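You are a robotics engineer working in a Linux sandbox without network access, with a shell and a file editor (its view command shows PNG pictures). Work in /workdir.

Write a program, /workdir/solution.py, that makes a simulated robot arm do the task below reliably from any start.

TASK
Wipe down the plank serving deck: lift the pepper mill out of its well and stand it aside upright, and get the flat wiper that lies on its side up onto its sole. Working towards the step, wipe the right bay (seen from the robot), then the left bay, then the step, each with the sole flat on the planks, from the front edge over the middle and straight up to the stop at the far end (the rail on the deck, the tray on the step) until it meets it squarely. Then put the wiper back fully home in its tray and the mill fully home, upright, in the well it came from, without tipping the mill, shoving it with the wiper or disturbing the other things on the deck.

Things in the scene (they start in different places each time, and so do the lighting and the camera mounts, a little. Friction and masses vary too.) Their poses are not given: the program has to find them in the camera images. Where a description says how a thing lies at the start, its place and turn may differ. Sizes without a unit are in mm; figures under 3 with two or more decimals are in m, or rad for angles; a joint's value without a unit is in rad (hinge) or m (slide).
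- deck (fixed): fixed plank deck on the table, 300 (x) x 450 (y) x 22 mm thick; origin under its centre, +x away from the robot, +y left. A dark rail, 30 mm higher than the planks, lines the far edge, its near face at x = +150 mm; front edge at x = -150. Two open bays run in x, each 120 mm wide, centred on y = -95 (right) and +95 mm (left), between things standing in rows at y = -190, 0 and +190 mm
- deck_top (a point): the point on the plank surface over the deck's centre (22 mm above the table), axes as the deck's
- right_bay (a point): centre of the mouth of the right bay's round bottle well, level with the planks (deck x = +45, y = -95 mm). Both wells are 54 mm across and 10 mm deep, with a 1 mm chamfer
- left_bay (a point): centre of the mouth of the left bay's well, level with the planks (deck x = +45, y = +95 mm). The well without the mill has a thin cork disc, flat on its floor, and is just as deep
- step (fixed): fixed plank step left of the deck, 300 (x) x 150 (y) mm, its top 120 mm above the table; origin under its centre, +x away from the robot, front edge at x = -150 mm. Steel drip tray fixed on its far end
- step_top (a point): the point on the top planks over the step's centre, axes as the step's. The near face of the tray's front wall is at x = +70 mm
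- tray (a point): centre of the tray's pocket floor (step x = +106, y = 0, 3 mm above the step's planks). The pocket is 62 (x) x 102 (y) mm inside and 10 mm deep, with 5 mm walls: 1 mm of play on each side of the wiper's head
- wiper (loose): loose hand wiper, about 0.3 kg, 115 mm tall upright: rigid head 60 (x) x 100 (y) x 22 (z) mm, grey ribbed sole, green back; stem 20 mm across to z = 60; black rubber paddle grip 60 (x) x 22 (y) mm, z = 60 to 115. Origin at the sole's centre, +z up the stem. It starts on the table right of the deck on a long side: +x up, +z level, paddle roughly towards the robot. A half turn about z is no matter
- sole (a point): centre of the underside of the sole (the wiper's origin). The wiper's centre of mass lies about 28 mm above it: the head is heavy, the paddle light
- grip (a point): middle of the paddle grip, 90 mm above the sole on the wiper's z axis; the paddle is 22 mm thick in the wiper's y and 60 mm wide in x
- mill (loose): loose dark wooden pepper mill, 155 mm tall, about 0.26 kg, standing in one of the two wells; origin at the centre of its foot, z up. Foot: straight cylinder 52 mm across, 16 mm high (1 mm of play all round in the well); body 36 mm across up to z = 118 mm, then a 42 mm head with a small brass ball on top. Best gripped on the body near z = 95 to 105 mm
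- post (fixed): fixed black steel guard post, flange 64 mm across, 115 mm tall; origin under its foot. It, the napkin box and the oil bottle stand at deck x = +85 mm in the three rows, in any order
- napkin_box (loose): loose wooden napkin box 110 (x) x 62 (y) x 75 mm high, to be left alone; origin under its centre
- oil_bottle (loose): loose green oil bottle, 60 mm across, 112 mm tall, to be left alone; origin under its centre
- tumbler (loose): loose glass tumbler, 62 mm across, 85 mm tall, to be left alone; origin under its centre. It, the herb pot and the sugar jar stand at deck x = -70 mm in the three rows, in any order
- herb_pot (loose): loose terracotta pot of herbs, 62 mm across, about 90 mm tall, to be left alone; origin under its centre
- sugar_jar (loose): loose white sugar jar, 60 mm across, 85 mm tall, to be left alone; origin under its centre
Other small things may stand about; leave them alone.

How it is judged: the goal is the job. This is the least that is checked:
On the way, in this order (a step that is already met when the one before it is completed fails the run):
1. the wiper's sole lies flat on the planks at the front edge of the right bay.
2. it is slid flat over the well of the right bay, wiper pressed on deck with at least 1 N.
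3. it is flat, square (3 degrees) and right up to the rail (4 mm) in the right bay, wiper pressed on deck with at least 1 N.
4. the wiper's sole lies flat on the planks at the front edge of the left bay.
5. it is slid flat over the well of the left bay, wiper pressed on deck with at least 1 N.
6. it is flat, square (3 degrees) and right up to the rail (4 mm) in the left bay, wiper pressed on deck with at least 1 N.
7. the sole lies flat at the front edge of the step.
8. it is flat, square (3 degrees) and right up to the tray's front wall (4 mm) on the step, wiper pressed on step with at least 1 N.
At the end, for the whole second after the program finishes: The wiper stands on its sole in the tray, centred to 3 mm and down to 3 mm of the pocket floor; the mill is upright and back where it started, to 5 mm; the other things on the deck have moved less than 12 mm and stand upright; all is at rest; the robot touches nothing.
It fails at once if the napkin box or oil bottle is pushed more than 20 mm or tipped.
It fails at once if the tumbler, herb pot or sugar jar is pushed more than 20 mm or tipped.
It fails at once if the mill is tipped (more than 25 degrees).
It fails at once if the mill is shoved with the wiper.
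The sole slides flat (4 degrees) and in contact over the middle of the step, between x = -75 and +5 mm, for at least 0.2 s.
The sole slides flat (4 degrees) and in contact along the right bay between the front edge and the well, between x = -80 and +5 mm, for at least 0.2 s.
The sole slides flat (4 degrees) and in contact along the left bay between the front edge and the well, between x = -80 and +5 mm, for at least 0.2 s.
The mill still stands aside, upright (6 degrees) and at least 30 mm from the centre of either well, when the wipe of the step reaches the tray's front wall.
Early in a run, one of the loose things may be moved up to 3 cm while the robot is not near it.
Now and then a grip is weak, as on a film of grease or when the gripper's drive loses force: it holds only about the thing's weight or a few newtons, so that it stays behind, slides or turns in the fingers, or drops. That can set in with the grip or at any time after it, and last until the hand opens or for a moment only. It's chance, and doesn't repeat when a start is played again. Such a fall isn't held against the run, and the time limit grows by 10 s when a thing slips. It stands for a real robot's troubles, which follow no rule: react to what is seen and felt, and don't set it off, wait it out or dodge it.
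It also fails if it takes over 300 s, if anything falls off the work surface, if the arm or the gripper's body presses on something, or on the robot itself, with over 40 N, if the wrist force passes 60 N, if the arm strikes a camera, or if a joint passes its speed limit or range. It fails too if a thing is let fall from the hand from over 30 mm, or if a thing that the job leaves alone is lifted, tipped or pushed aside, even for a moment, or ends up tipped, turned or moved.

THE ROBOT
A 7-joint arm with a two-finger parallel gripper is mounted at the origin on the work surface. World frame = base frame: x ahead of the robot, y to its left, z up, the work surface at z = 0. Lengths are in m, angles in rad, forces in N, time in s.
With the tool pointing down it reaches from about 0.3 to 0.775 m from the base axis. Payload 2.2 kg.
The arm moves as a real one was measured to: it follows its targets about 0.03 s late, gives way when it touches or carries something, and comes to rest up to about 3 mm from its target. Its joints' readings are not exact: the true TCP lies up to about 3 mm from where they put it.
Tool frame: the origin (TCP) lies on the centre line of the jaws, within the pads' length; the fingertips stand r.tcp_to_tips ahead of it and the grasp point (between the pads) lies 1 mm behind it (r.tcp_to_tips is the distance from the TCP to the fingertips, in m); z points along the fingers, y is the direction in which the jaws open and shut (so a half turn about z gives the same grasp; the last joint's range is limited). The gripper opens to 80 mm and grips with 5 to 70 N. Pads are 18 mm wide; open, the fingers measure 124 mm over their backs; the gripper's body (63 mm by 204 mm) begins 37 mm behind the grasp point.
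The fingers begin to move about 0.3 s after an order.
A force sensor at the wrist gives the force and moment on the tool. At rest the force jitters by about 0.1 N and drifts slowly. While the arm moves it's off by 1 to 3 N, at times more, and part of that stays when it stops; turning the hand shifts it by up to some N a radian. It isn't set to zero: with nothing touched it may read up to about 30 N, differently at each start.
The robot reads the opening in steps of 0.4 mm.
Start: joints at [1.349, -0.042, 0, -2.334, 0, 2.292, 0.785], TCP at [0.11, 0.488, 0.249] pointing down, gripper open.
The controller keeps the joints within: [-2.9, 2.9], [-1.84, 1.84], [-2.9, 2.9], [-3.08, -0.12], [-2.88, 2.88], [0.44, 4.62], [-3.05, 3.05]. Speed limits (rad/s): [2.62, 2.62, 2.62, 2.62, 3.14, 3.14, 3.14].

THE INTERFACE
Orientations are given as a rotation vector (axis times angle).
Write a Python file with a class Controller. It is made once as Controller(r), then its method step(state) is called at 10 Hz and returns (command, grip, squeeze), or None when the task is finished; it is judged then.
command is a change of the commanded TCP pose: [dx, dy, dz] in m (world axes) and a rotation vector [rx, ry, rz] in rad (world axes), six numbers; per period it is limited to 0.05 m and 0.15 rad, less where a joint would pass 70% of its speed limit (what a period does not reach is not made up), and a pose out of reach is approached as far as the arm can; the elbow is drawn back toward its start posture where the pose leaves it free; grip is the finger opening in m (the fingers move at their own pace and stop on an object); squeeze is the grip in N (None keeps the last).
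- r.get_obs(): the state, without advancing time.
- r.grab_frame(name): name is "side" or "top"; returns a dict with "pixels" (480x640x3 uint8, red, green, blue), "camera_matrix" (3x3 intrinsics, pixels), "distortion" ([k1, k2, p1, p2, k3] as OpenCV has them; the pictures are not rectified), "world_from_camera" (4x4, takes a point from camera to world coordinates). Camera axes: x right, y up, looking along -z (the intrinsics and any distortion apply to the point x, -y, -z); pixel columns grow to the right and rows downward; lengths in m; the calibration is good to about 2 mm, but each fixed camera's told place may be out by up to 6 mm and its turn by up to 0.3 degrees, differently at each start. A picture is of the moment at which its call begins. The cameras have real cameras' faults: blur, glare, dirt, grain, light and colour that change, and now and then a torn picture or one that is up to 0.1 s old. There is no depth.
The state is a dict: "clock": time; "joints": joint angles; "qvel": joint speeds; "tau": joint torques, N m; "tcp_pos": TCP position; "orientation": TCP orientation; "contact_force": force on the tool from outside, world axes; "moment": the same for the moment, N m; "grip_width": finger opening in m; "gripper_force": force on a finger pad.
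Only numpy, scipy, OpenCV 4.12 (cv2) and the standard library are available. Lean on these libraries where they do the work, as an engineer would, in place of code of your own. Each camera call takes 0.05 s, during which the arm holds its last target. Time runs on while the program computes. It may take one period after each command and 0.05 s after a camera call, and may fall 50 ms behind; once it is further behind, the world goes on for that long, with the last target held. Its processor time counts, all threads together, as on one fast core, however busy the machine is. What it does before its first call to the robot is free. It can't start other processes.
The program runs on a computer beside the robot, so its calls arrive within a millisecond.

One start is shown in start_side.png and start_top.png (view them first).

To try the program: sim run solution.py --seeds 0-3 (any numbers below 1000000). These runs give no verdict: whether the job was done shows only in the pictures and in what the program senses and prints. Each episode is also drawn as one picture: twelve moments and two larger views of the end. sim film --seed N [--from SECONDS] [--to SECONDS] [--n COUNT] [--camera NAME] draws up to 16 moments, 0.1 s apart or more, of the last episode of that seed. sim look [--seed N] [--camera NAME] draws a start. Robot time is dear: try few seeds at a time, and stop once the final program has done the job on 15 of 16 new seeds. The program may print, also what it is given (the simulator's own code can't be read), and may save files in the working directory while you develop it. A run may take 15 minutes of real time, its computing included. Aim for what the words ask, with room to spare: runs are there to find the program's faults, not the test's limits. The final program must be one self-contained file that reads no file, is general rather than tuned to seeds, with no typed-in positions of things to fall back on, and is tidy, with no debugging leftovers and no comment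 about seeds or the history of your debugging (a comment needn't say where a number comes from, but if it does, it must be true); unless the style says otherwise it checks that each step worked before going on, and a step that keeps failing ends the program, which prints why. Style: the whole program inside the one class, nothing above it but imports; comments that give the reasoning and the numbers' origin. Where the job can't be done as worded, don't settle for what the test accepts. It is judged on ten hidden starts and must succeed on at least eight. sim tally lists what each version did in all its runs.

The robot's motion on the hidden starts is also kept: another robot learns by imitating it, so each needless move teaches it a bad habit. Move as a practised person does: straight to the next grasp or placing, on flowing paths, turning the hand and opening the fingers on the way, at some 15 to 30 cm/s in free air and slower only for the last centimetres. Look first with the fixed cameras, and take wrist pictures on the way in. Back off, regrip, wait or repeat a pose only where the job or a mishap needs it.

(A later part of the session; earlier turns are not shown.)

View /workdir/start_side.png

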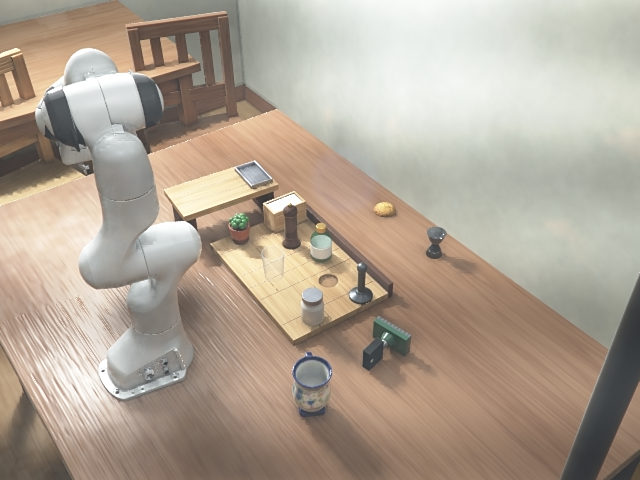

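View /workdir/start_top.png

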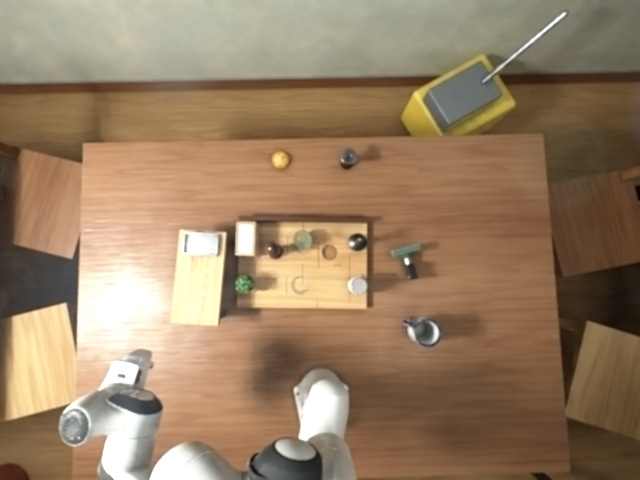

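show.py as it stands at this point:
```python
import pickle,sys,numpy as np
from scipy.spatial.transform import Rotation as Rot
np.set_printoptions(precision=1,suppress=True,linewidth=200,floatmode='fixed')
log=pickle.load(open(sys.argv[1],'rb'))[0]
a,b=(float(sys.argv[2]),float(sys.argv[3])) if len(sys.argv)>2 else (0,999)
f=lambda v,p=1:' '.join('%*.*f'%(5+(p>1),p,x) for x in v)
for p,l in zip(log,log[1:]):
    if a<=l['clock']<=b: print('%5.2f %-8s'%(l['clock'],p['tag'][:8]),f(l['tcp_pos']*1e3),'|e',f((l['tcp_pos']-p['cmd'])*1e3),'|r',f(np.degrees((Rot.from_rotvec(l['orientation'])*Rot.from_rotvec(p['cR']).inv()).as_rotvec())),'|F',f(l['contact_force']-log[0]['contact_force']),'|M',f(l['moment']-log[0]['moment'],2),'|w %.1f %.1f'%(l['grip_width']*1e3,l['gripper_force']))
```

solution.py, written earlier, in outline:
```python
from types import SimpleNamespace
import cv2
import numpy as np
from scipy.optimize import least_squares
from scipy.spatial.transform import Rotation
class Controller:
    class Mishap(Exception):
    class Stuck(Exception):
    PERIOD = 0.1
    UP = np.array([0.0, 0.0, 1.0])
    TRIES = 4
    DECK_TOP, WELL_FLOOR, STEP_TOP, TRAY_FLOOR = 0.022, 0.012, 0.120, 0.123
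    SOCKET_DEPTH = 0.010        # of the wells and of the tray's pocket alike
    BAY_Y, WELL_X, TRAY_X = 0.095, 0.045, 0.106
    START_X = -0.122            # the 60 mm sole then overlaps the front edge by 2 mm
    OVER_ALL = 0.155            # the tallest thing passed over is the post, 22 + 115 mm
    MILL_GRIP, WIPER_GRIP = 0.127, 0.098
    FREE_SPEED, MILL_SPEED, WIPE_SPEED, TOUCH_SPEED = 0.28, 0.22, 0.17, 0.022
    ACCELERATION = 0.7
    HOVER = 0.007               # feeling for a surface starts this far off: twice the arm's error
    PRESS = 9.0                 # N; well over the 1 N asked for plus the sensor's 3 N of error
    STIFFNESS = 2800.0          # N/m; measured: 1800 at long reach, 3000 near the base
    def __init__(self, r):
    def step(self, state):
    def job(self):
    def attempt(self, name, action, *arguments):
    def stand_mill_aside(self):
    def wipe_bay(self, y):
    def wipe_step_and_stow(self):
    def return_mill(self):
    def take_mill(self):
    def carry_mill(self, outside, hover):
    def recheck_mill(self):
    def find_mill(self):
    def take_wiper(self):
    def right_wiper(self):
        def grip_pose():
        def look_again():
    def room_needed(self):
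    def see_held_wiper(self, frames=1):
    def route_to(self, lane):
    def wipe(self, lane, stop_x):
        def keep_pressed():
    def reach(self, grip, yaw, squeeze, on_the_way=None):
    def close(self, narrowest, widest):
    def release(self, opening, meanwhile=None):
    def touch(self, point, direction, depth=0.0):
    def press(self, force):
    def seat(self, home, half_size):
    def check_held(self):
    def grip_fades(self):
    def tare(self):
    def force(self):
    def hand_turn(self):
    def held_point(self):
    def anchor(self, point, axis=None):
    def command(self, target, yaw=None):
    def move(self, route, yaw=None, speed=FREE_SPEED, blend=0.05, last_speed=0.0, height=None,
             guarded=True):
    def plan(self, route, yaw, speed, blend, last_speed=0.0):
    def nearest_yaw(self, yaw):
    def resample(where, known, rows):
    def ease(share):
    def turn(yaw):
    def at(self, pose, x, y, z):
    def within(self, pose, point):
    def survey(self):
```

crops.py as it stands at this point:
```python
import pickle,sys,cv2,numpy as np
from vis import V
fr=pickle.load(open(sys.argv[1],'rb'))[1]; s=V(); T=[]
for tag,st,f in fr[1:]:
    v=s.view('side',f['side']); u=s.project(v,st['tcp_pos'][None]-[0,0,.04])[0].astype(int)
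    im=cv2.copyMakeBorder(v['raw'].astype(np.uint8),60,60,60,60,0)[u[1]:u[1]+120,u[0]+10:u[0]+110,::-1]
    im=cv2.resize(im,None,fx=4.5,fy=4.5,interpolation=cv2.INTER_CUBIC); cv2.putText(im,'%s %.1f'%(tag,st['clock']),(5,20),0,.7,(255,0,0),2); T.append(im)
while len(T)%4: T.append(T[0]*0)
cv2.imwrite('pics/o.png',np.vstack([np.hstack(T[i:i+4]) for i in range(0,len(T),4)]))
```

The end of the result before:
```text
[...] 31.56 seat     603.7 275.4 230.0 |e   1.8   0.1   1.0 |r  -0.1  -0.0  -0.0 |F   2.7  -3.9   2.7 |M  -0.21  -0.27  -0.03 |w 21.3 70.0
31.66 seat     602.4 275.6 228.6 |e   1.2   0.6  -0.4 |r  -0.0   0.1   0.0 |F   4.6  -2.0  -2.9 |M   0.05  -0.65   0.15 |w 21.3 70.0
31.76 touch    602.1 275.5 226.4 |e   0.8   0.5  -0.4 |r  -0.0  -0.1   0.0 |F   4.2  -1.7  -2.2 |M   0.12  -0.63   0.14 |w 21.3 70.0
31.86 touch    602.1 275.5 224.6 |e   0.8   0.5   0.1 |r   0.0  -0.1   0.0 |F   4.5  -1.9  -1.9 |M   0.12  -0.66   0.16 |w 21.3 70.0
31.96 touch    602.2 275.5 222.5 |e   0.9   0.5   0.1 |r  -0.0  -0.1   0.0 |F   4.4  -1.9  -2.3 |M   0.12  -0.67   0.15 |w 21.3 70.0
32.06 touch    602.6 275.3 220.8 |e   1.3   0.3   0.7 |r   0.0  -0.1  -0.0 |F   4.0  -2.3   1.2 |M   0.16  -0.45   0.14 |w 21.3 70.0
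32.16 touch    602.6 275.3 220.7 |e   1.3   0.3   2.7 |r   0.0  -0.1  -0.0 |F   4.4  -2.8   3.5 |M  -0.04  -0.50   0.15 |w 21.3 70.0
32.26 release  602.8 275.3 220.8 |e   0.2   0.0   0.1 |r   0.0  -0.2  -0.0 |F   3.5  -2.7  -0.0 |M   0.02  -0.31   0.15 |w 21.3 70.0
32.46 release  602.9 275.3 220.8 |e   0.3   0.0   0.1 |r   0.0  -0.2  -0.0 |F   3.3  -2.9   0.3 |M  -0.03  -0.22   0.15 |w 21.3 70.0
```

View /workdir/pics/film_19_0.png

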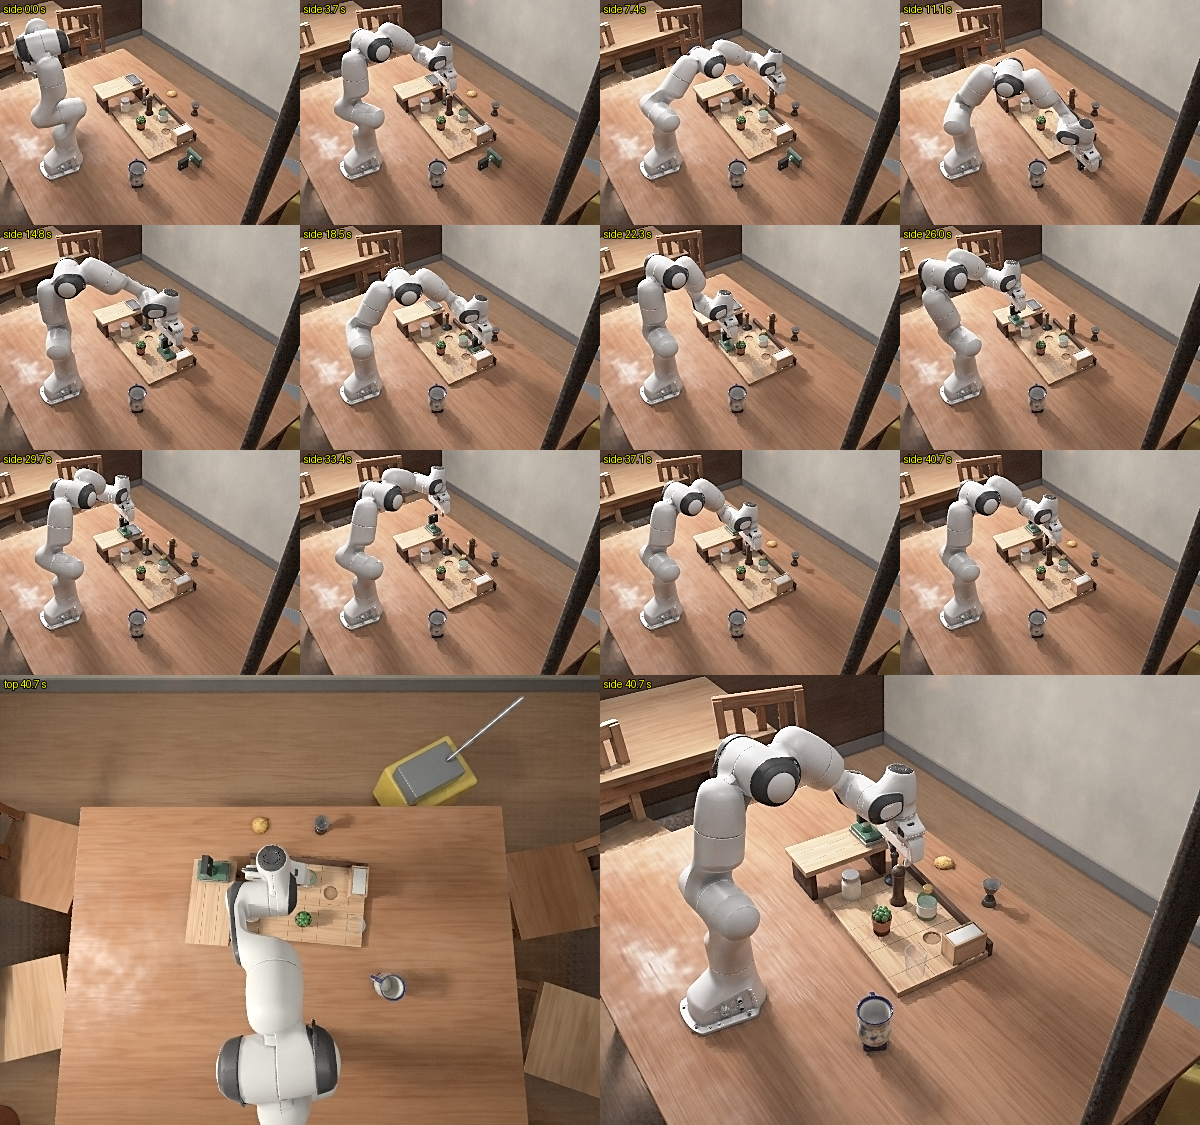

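```bash
cd /workdir; python3 show.py logs/1799222463221884369.pkl 18.4 21.6 | cut -c1-140; python3 show.py logs/1799222470352522484.pkl 16 19.4| cut -c1-140; python3 show.py logs/1799222470352522484.pkl 26.6 28.3| cut -c1-140
cat > pitch.py <<'E'
import pickle,sys,numpy as np,cv2
from solution import *
np.set_printoptions(precision=2,suppress=True,linewidth=170)
class R:
    def __init__(s,d): s.d=d; s.k={'side':0,'top':0}
    def grab_frame(s,n): s.k[n]+=1; return s.d[n][(s.k[n]-1)%len(s.d[n])]
for fn in sys.argv[1:]:
  log,fr,info=pickle.load(open(fn,'rb')); T=[]
  for f in fr[1:]:
    st=f[1]
    if not .019<st['grip_width']<.025 or len(f)<4: continue
    c=Controller(R(f[2])); c.camera_fix=f[3][2]; c.state=st; v=c.look(['side'],len(f[2]['side']))[0]
    Rh=c.hand_turn()@np.diag([1,-1,-1]); e=Rotation.from_matrix(Rh).as_euler('ZYX')
    pose=np.r_[st['tcp_pos']-[0,0,.0975],e[0]]
    if f[0]=='wiper': pose[2]=f[3][1][2]
    else: pose[2]=.123
    pose=c.locate([v],'wiper',pose,.02)[0]; ed=c.edges(v,'wiper',pose,1.)
    def g(x):
        P=ed.points@Rotation.from_euler('ZYX',[pose[3]+x[2],x[3],0]).as_matrix().T+pose[:3]+[x[0],x[1],0]
        return ed.weight*((c.project(v,P)*ed.normal).sum(1)-ed.place)
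    x=least_squares(g,np.zeros(4),loss='cauchy',f_scale=.2,x_scale=[.002,.002,.02,.02]).x
    print('%.1f'%st['clock'],f[0],'sole-tcp',(pose[:3]-st['tcp_pos'])@Rh*1e3,'dyaw,pitch',np.degrees(x[2:]),'hand pitch %.2f'%np.degrees(e[1]),'in step',c.within(info['stair'],pose[:3])*1e3)
    u=c.project(v,pose[None,:3]+[0,0,.04])[0].astype(int); Z=7
    im=cv2.resize(np.mean([a['pixels'] for a in f[2]['side']],0).astype(np.uint8)[u[1]-32:u[1]+32,u[0]-32:u[0]+32,::-1],None,fx=Z,fy=Z,interpolation=cv2.INTER_CUBIC)
    for a in c.project(v,ed.points@c.turn(pose[3]).T+pose[:3]): cv2.circle(im,((a-u+32.5)*Z-.5).round().astype(int),2,(0,0,255),-1)
    T.append(im)
  while len(T)%3: T.append(T[0]*0)
  cv2.imwrite('pics/o.png',np.vstack([np.hstack(T[i:i+3]) for i in range(0,len(T),3)]))
E
python3 pitch.py logs/1799222463221884369.pkl logs/1799222470352522484.pkl
```

View /workdir/pics/o.png

```text
18.48 touch    365.6  -5.7 125.8 |e  -1.9   1.0   0.8 |r   0.0   0.3  -0.2 |F  -2.3   0.1  -2.8 |M   0.08   0.02  -0.04 |w 21.3 70.0
18.58 touch    366.1  -6.1 123.1 |e  -2.2   1.0   0.3 |r   0.0   0.2  -0.2 |F  -2.4   0.1  -3.1 |M   0.05   0.02  -0.03 |w 21.3 70.0
18.68 touch    366.7  -6.4 120.5 |e  -2.1   0.8  -0.0 |r   0.0   0.2  -0.1 |F  -2.0  -0.2  -3.1 |M   0.06   0.02  -0.03 |w 21.3 70.0
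18.78 touch    367.9  -6.5 119.8 |e  -1.2   0.7   1.4 |r   0.0   0.1  -0.1 |F  -6.5   0.4   8.3 |M   0.10   0.88  -0.03 |w 21.3 70.0
18.88 press    368.2  -6.6 119.8 |e  -0.9   0.7   0.6 |r   0.0   0.1  -0.1 |F  -3.4  -0.1   1.9 |M   0.05   0.29  -0.03 |w 21.3 70.0
18.98 press    368.2  -6.6 119.7 |e  -0.9   0.7   2.1 |r   0.0   0.1  -0.1 |F  -4.5  -0.1   4.6 |M   0.07   0.48  -0.04 |w 21.3 70.0
19.13 move     368.5  -6.6 119.7 |e  -1.8   0.6   2.1 |r   0.0   0.1  -0.1 |F  -4.2  -0.2   4.1 |M   0.07   0.43  -0.03 |w 21.3 70.0
19.23 move     371.1  -6.4 119.7 |e  -3.7   0.3   2.1 |r   0.0  -0.0  -0.0 |F  -4.4  -0.6   3.6 |M   0.03   0.52  -0.04 |w 21.3 70.0
19.33 move     379.0  -5.6 119.7 |e  -5.7   0.1   2.1 |r   0.1  -0.2  -0.0 |F  -5.3  -0.7   4.3 |M   0.03   0.60  -0.03 |w 21.3 70.0
19.43 move     392.3  -4.3 119.7 |e  -6.7   0.1   2.1 |r   0.1  -0.3  -0.0 |F  -4.8  -0.2   4.1 |M   0.04   0.59  -0.03 |w 21.3 70.0
19.53 move     409.1  -2.7 119.8 |e  -6.5   0.2   2.1 |r   0.1  -0.3  -0.0 |F  -4.1  -0.8   3.9 |M   0.03   0.52  -0.03 |w 21.3 70.0
19.63 move     426.5  -1.1 119.8 |e  -5.8   0.2   2.1 |r   0.1  -0.3  -0.0 |F  -4.5  -0.6   4.2 |M   0.03   0.50  -0.04 |w 21.3 70.0
19.73 move     443.1   0.5 119.8 |e  -6.0   0.2   2.1 |r   0.1  -0.2  -0.0 |F  -4.4  -0.6   4.0 |M   0.02   0.50  -0.03 |w 21.3 70.0
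19.83 move     459.6   2.1 119.8 |e  -6.3   0.3   2.1 |r   0.1  -0.2  -0.0 |F  -3.6  -0.3   3.8 |M   0.02   0.50  -0.03 |w 21.3 70.0
19.93 move     476.3   3.8 119.8 |e  -6.3   0.3   2.1 |r   0.1  -0.2  -0.0 |F  -4.5  -0.4   3.6 |M   0.03   0.48  -0.03 |w 21.3 70.0
20.03 move     493.1   5.4 119.8 |e  -6.3   0.3   2.1 |r   0.2  -0.2  -0.0 |F  -4.7  -0.2   3.8 |M   0.04   0.47  -0.03 |w 21.3 70.0
20.13 move     509.8   6.9 119.8 |e  -6.3   0.3   2.1 |r   0.2  -0.2  -0.0 |F  -4.8   0.1   4.0 |M   0.03   0.45  -0.05 |w 21.3 70.0
20.23 move     526.5   8.6 119.9 |e  -6.4   0.3   2.1 |r   0.2  -0.2  -0.0 |F  -3.8   1.0   3.7 |M   0.02   0.47  -0.03 |w 21.3 70.0
20.33 move     543.2  10.2 119.9 |e  -6.5   0.3   2.1 |r   0.2  -0.2  -0.0 |F  -4.2  -0.4   3.6 |M   0.02   0.46  -0.03 |w 21.3 70.0
20.43 move     559.9  11.7 119.9 |e  -6.5   0.3   2.1 |r   0.2  -0.2  -0.0 |F  -3.7   0.5   2.8 |M   0.04   0.47  -0.04 |w 21.3 70.0
20.53 move     576.0  13.3 119.9 |e  -5.7   0.4   2.1 |r   0.2  -0.2  -0.0 |F  -3.8   0.2   4.2 |M   0.03   0.44  -0.03 |w 21.3 70.0
20.63 move     589.5  14.5 119.9 |e  -3.8   0.6   2.1 |r   0.2  -0.2  -0.0 |F  -3.9  -0.5   4.3 |M   0.04   0.40  -0.02 |w 21.3 70.0
20.73 move     598.1  15.2 119.9 |e  -1.9   0.7   2.1 |r   0.2  -0.1  -0.0 |F  -4.0  -0.2   5.9 |M   0.05   0.46  -0.02 |w 21.3 70.0
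20.83 touch    601.7  15.4 120.0 |e  -0.6   1.0   2.1 |r   0.2  -0.0   0.0 |F  -3.7  -0.1   4.0 |M   0.16   0.36  -0.02 |w 21.3 70.0
20.93 touch    602.6  15.2 120.0 |e  -1.9   1.0   2.1 |r   0.2  -0.0  -0.0 |F  -4.3   0.1   3.5 |M   0.18   0.44  -0.02 |w 21.3 70.0
21.03 touch    604.5  15.0 120.0 |e  -2.2   0.9   2.1 |r   0.1  -0.1  -0.0 |F  -4.4   0.2   3.7 |M   0.19   0.45  -0.03 |w 21.3 70.0
21.13 touch    607.1  14.9 120.0 |e  -1.8   0.6   2.1 |r   0.1  -0.1  -0.0 |F  -4.1   0.2   3.9 |M   0.18   0.40  -0.02 |w 21.3 70.0
21.23 touch    609.5  14.9 120.0 |e  -1.6   0.4   2.1 |r   0.1  -0.1  -0.0 |F  -7.3   0.3  11.4 |M   0.26   1.09  -0.08 |w 21.3 70.0
21.33 touch    610.3  15.1 120.2 |e  -2.9   0.4   2.4 |r   0.0   0.1  -0.0 |F  -7.1   0.2   5.7 |M   0.20   1.14  -0.19 |w 21.3 70.0
21.43 wipe     610.7  15.2 120.4 |e  -2.5   0.5   2.5 |r   0.0   0.3  -0.1 |F  -7.7   0.1   6.0 |M   0.18   1.26  -0.21 |w 21.3 70.0
21.53 move     610.7  15.2 120.4 |e  -1.6   0.5   1.8 |r   0.0   0.3  -0.1 |F  -7.9  -0.0   6.2 |M   0.19   1.27  -0.20 |w 21.3 70.0
16.01 touch    378.3 -130.8 124.1 |e  -1.8   1.4   0.6 |r   0.2   0.2  -0.0 |F   2.1  -2.7  -2.4 |M  -0.11  -0.02   0.02 |w 21.3 70.0
16.11 touch    378.6 -130.9 121.9 |e  -2.0   1.6   0.6 |r   0.2   0.2  -0.0 |F   2.2  -2.9  -2.9 |M  -0.11  -0.03   0.03 |w 21.3 70.0
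16.21 touch    379.3 -131.2 119.3 |e  -1.6   1.5   0.2 |r   0.2   0.1  -0.0 |F  -2.1  -1.7  11.1 |M  -0.05   0.94   0.01 |w 21.3 70.0
16.31 press    380.1 -131.6 119.6 |e  -0.8   1.1  -1.6 |r   0.1   0.0  -0.0 |F   2.3  -3.2  -2.7 |M  -0.09  -0.03   0.03 |w 21.3 70.0
16.41 press    380.1 -131.6 119.4 |e  -0.8   1.1   1.2 |r   0.1   0.0  -0.0 |F   2.4  -2.4   0.9 |M  -0.05  -0.06   0.04 |w 21.3 70.0
16.51 press    380.2 -131.5 119.3 |e  -0.7   1.3   2.7 |r   0.1   0.0  -0.0 |F   0.1  -1.6   6.0 |M   0.04   0.48  -0.01 |w 21.3 70.0
16.66 move     380.4 -131.5 119.3 |e  -1.6   1.3   2.7 |r   0.1   0.0  -0.0 |F  -0.7  -1.6   8.7 |M   0.07   0.66   0.00 |w 21.3 70.0
16.76 move     382.9 -132.0 119.3 |e  -3.5   1.2   2.7 |r   0.0  -0.1  -0.0 |F  -0.6  -2.1   5.0 |M  -0.08   0.60  -0.00 |w 21.3 70.0
16.86 move     390.6 -132.9 119.3 |e  -5.6   1.3   2.7 |r  -0.0  -0.3  -0.0 |F  -0.6  -2.9   6.2 |M  -0.06   0.73  -0.00 |w 21.3 70.0
16.96 move     403.5 -134.1 119.3 |e  -6.7   1.5   2.7 |r  -0.0  -0.3  -0.0 |F  -0.8  -3.0   5.3 |M  -0.07   0.70   0.02 |w 21.3 70.0
17.06 move     420.1 -135.6 119.3 |e  -6.4   1.5   2.7 |r   0.0  -0.3   0.0 |F   0.2  -3.3   6.0 |M  -0.09   0.63   0.01 |w 21.3 70.0
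17.16 move     437.2 -137.3 119.3 |e  -5.8   1.4   2.7 |r   0.0  -0.3   0.0 |F  -0.2  -2.0   6.3 |M  -0.12   0.58   0.03 |w 21.3 70.0
17.26 move     453.6 -138.8 119.4 |e  -6.0   1.5   2.7 |r   0.0  -0.3   0.0 |F  -0.0  -2.9   5.5 |M  -0.10   0.60   0.00 |w 21.3 70.0
17.36 move     469.9 -140.3 119.4 |e  -6.2   1.7   2.7 |r   0.1  -0.3   0.0 |F  -0.4  -3.2   4.9 |M  -0.12   0.59   0.01 |w 21.3 70.0
17.46 move     486.4 -141.8 119.4 |e  -6.2   1.7   2.7 |r   0.1  -0.3   0.0 |F   0.0  -2.4   4.6 |M  -0.12   0.58   0.02 |w 21.3 70.0
17.56 move     503.0 -143.4 119.4 |e  -6.2   1.7   2.7 |r   0.1  -0.3   0.0 |F  -0.3  -2.0   3.9 |M  -0.12   0.58   0.01 |w 21.3 70.0
17.66 move     519.4 -145.0 119.4 |e  -6.3   1.7   2.7 |r   0.1  -0.3   0.0 |F  -0.3  -1.8   5.2 |M  -0.12   0.57   0.02 |w 21.3 70.0
17.76 move     535.9 -146.6 119.5 |e  -6.4   1.8   2.7 |r   0.1  -0.3   0.0 |F  -0.4  -2.7   4.6 |M  -0.11   0.56   0.00 |w 21.3 70.0
17.86 move     552.4 -148.2 119.5 |e  -6.4   1.8   2.7 |r   0.1  -0.3   0.0 |F   0.5  -2.1   4.5 |M  -0.12   0.56   0.03 |w 21.3 70.0
17.96 move     568.9 -149.8 119.5 |e  -6.4   1.8   2.7 |r   0.1  -0.3   0.0 |F  -0.4  -1.7   5.6 |M  -0.10   0.55   0.01 |w 21.3 70.0
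18.06 move     584.7 -151.3 119.5 |e  -5.7   1.7   2.7 |r   0.1  -0.3   0.0 |F   0.1  -2.7   4.9 |M  -0.12   0.52  -0.01 |w 21.3 70.0
18.16 move     597.8 -152.6 119.5 |e  -3.8   1.5   2.7 |r   0.1  -0.2   0.0 |F   0.3  -2.9   5.0 |M  -0.10   0.49   0.02 |w 21.3 70.0
18.26 move     606.3 -153.6 119.5 |e  -2.0   1.2   2.7 |r   0.1  -0.1   0.0 |F   0.5  -2.8   5.4 |M  -0.08   0.45   0.01 |w 21.3 70.0
18.36 touch    609.8 -154.2 119.6 |e  -0.6   1.2   2.7 |r   0.1  -0.1   0.0 |F   0.6  -2.2   5.6 |M   0.04   0.44   0.02 |w 21.3 70.0
18.46 touch    610.8 -154.6 119.6 |e  -1.8   1.4   2.7 |r   0.1  -0.1   0.0 |F  -0.3  -2.0   5.5 |M   0.11   0.50   0.00 |w 21.3 70.0
18.56 touch    612.6 -155.2 119.6 |e  -2.1   1.3   2.7 |r   0.0  -0.1   0.0 |F  -0.7  -2.2   6.0 |M   0.10   0.56   0.02 |w 21.3 70.0
18.66 touch    615.1 -155.8 119.6 |e  -1.9   0.9   2.7 |r  -0.0  -0.1   0.0 |F  -0.7  -2.0   9.2 |M   0.19   0.73   0.02 |w 21.3 70.0
18.76 touch    617.3 -156.1 119.6 |e  -1.8   0.7   2.7 |r  -0.0  -0.1   0.0 |F  -0.1  -2.7   4.9 |M   0.02   0.52   0.03 |w 21.3 70.0
18.86 touch    618.3 -156.2 119.8 |e  -3.1   0.8   2.9 |r  -0.0   0.2   0.1 |F  -3.0  -1.9   6.6 |M   0.15   1.19   0.17 |w 21.3 70.0
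18.96 wipe     618.6 -156.2 119.9 |e  -2.7   0.7   3.0 |r  -0.0   0.3   0.0 |F  -3.3  -2.4   6.7 |M   0.15   1.29   0.16 |w 21.3 70.0
19.06 move     618.6 -156.2 119.9 |e  -1.8   0.6   2.3 |r  -0.0   0.3   0.0 |F  -3.6  -2.3   7.3 |M   0.18   1.33   0.19 |w 21.3 70.0
19.16 move     617.8 -156.1 119.8 |e   1.3   0.2  -0.4 |r   0.0   0.3  -0.0 |F   1.9  -3.1   0.0 |M  -0.04   0.01   0.04 |w 21.3 70.0
19.26 move     613.0 -155.4 120.1 |e   5.7  -0.2  -4.7 |r   0.0   0.2  -0.1 |F   3.1  -3.0  -4.0 |M  -0.12  -0.25   0.04 |w 21.3 70.0
19.36 move     598.9 -153.7 124.0 |e   8.0  -0.4  -5.8 |r  -0.0   0.4  -0.1 |F   3.0  -3.5  -5.4 |M  -0.12  -0.16   0.02 |w 21.3 70.0
26.61 move     376.9 288.0 232.2 |e  -1.9  -0.1   0.6 |r   0.0   0.4   0.0 |F   2.1  -1.7  -2.5 |M   0.03  -0.01   0.01 |w 21.3 70.0
26.71 move     377.3 290.6 224.4 |e  -1.1   0.6  -1.1 |r   0.0   0.4   0.0 |F   2.2  -2.4  -4.0 |M  -0.02  -0.02   0.02 |w 21.3 70.0
26.81 touch    378.5 290.2 221.4 |e  -0.7   0.4  -1.9 |r   0.0   0.3  -0.0 |F   2.2  -3.0  -3.7 |M  -0.08  -0.05   0.02 |w 21.3 70.0
26.91 touch    379.0 289.6 221.1 |e  -0.4  -0.3   0.0 |r   0.0   0.3  -0.0 |F   2.4  -2.9  -2.8 |M  -0.11  -0.05   0.02 |w 21.3 70.0
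27.01 touch    378.5 289.9 219.4 |e  -0.8  -0.1   0.5 |r   0.0   0.3  -0.0 |F   2.3  -3.2  -2.5 |M  -0.09  -0.03   0.03 |w 21.3 70.0
27.11 touch    378.7 290.4 217.3 |e  -0.9   0.3   0.6 |r   0.0   0.2  -0.0 |F   3.0  -2.5  -2.2 |M  -0.11  -0.10   0.01 |w 21.3 70.0
27.21 touch    379.2 290.4 217.1 |e  -0.4   0.3   2.6 |r   0.1   0.1  -0.0 |F   0.5  -3.7   4.5 |M  -0.28   0.35   0.02 |w 21.3 70.0
27.36 move     379.2 290.4 217.1 |e  -1.3   0.3   2.6 |r   0.1   0.1  -0.0 |F  -0.1  -3.2   5.2 |M  -0.20   0.53   0.01 |w 21.3 70.0
27.46 move     380.8 290.4 217.1 |e  -3.7   0.7   2.7 |r   0.1   0.1  -0.1 |F   0.0  -2.3   1.9 |M  -0.05   0.43   0.02 |w 21.3 70.0
27.56 move     387.5 290.1 217.1 |e  -5.7   1.1   2.6 |r   0.1  -0.1  -0.2 |F  -0.2  -2.6   3.5 |M  -0.15   0.54  -0.03 |w 21.3 70.0
27.66 move     399.9 289.1 217.1 |e  -6.1   1.1   2.6 |r   0.2  -0.2  -0.2 |F  -0.1  -2.1   5.8 |M  -0.20   0.62  -0.00 |w 21.3 70.0
27.76 move     415.1 287.8 217.2 |e  -6.1   1.0   2.7 |r   0.2  -0.1  -0.2 |F  -0.2  -2.0   6.1 |M  -0.20   0.60  -0.00 |w 21.3 70.0
27.86 move     431.0 286.7 217.2 |e  -5.8   1.2   2.7 |r   0.2  -0.1  -0.2 |F  -0.0  -2.8   5.9 |M  -0.20   0.57   0.00 |w 21.3 70.0
27.96 move     446.6 285.4 217.2 |e  -5.8   1.2   2.7 |r   0.2  -0.1  -0.2 |F   0.3  -2.8   5.4 |M  -0.17   0.60  -0.00 |w 21.3 70.0
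28.06 move     462.0 284.1 217.2 |e  -6.0   1.1   2.7 |r   0.2  -0.1  -0.2 |F   0.4  -2.9   6.3 |M  -0.17   0.60   0.01 |w 21.3 70.0
28.16 move     477.5 282.8 217.3 |e  -6.1   1.1   2.7 |r   0.2  -0.1  -0.2 |F   0.5  -2.6   5.3 |M  -0.16   0.59   0.01 |w 21.3 70.0
28.26 move     493.0 281.6 217.3 |e  -6.0   1.1   2.7 |r   0.2  -0.1  -0.2 |F  -1.0  -2.4   5.2 |M  -0.14   0.58   0.00 |w 21.3 70.0
12.7 wiper sole-tcp [ -0.73  -1.91 -97.57] dyaw,pitch [1.04 0.64] hand pitch 0.05 in step [ 148.51 -679.24    0.  ]
17.8 wiper sole-tcp [  0.07  -0.68 -97.76] dyaw,pitch [0.04 0.59] hand pitch -0.03 in step [ -49.07 -414.4    22.  ]
19.0 wiper sole-tcp [ -0.04  -0.54 -97.75] dyaw,pitch [0.12 1.2 ] hand pitch 0.07 in step [ -51.2  -415.56   22.  ]
24.1 wiper sole-tcp [  0.5   -0.48 -97.7 ] dyaw,pitch [0.27 1.13] hand pitch 0.01 in step [ -51.17 -225.36   22.  ]
13.3 wiper sole-tcp [ -2.49  -3.68 -97.74] dyaw,pitch [-1.29 -1.17] hand pitch -0.02 in step [ 127.97 -674.03    0.  ]
16.5 wiper sole-tcp [  1.04  -2.82 -97.29] dyaw,pitch [-0.58  0.22] hand pitch 0.04 in step [ -85.55 -420.69   22.  ]
22.0 wiper sole-tcp [  1.75  -2.1  -97.31] dyaw,pitch [ 0.1  -0.15] hand pitch 0.00 in step [ -82.85 -230.63   22.  ]
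27.2 wiper sole-tcp [  2.99  -2.19 -97.09] dyaw,pitch [-0.63  0.39] hand pitch 0.15 in step [-118.82    0.33  120.  ]
29.3 wiper sole-tcp [  2.04  -4.09 -97.1 ] dyaw,pitch [-1.    0.24] hand pitch 0.26 in step [ 40.74  -2.72 120.68]
32.3 mill sole-tcp [  2.43  -4.75 -97.8 ] dyaw,pitch [-0.18 -0.09] hand pitch -0.16 in step [105.25   0.73 123.  ]
```

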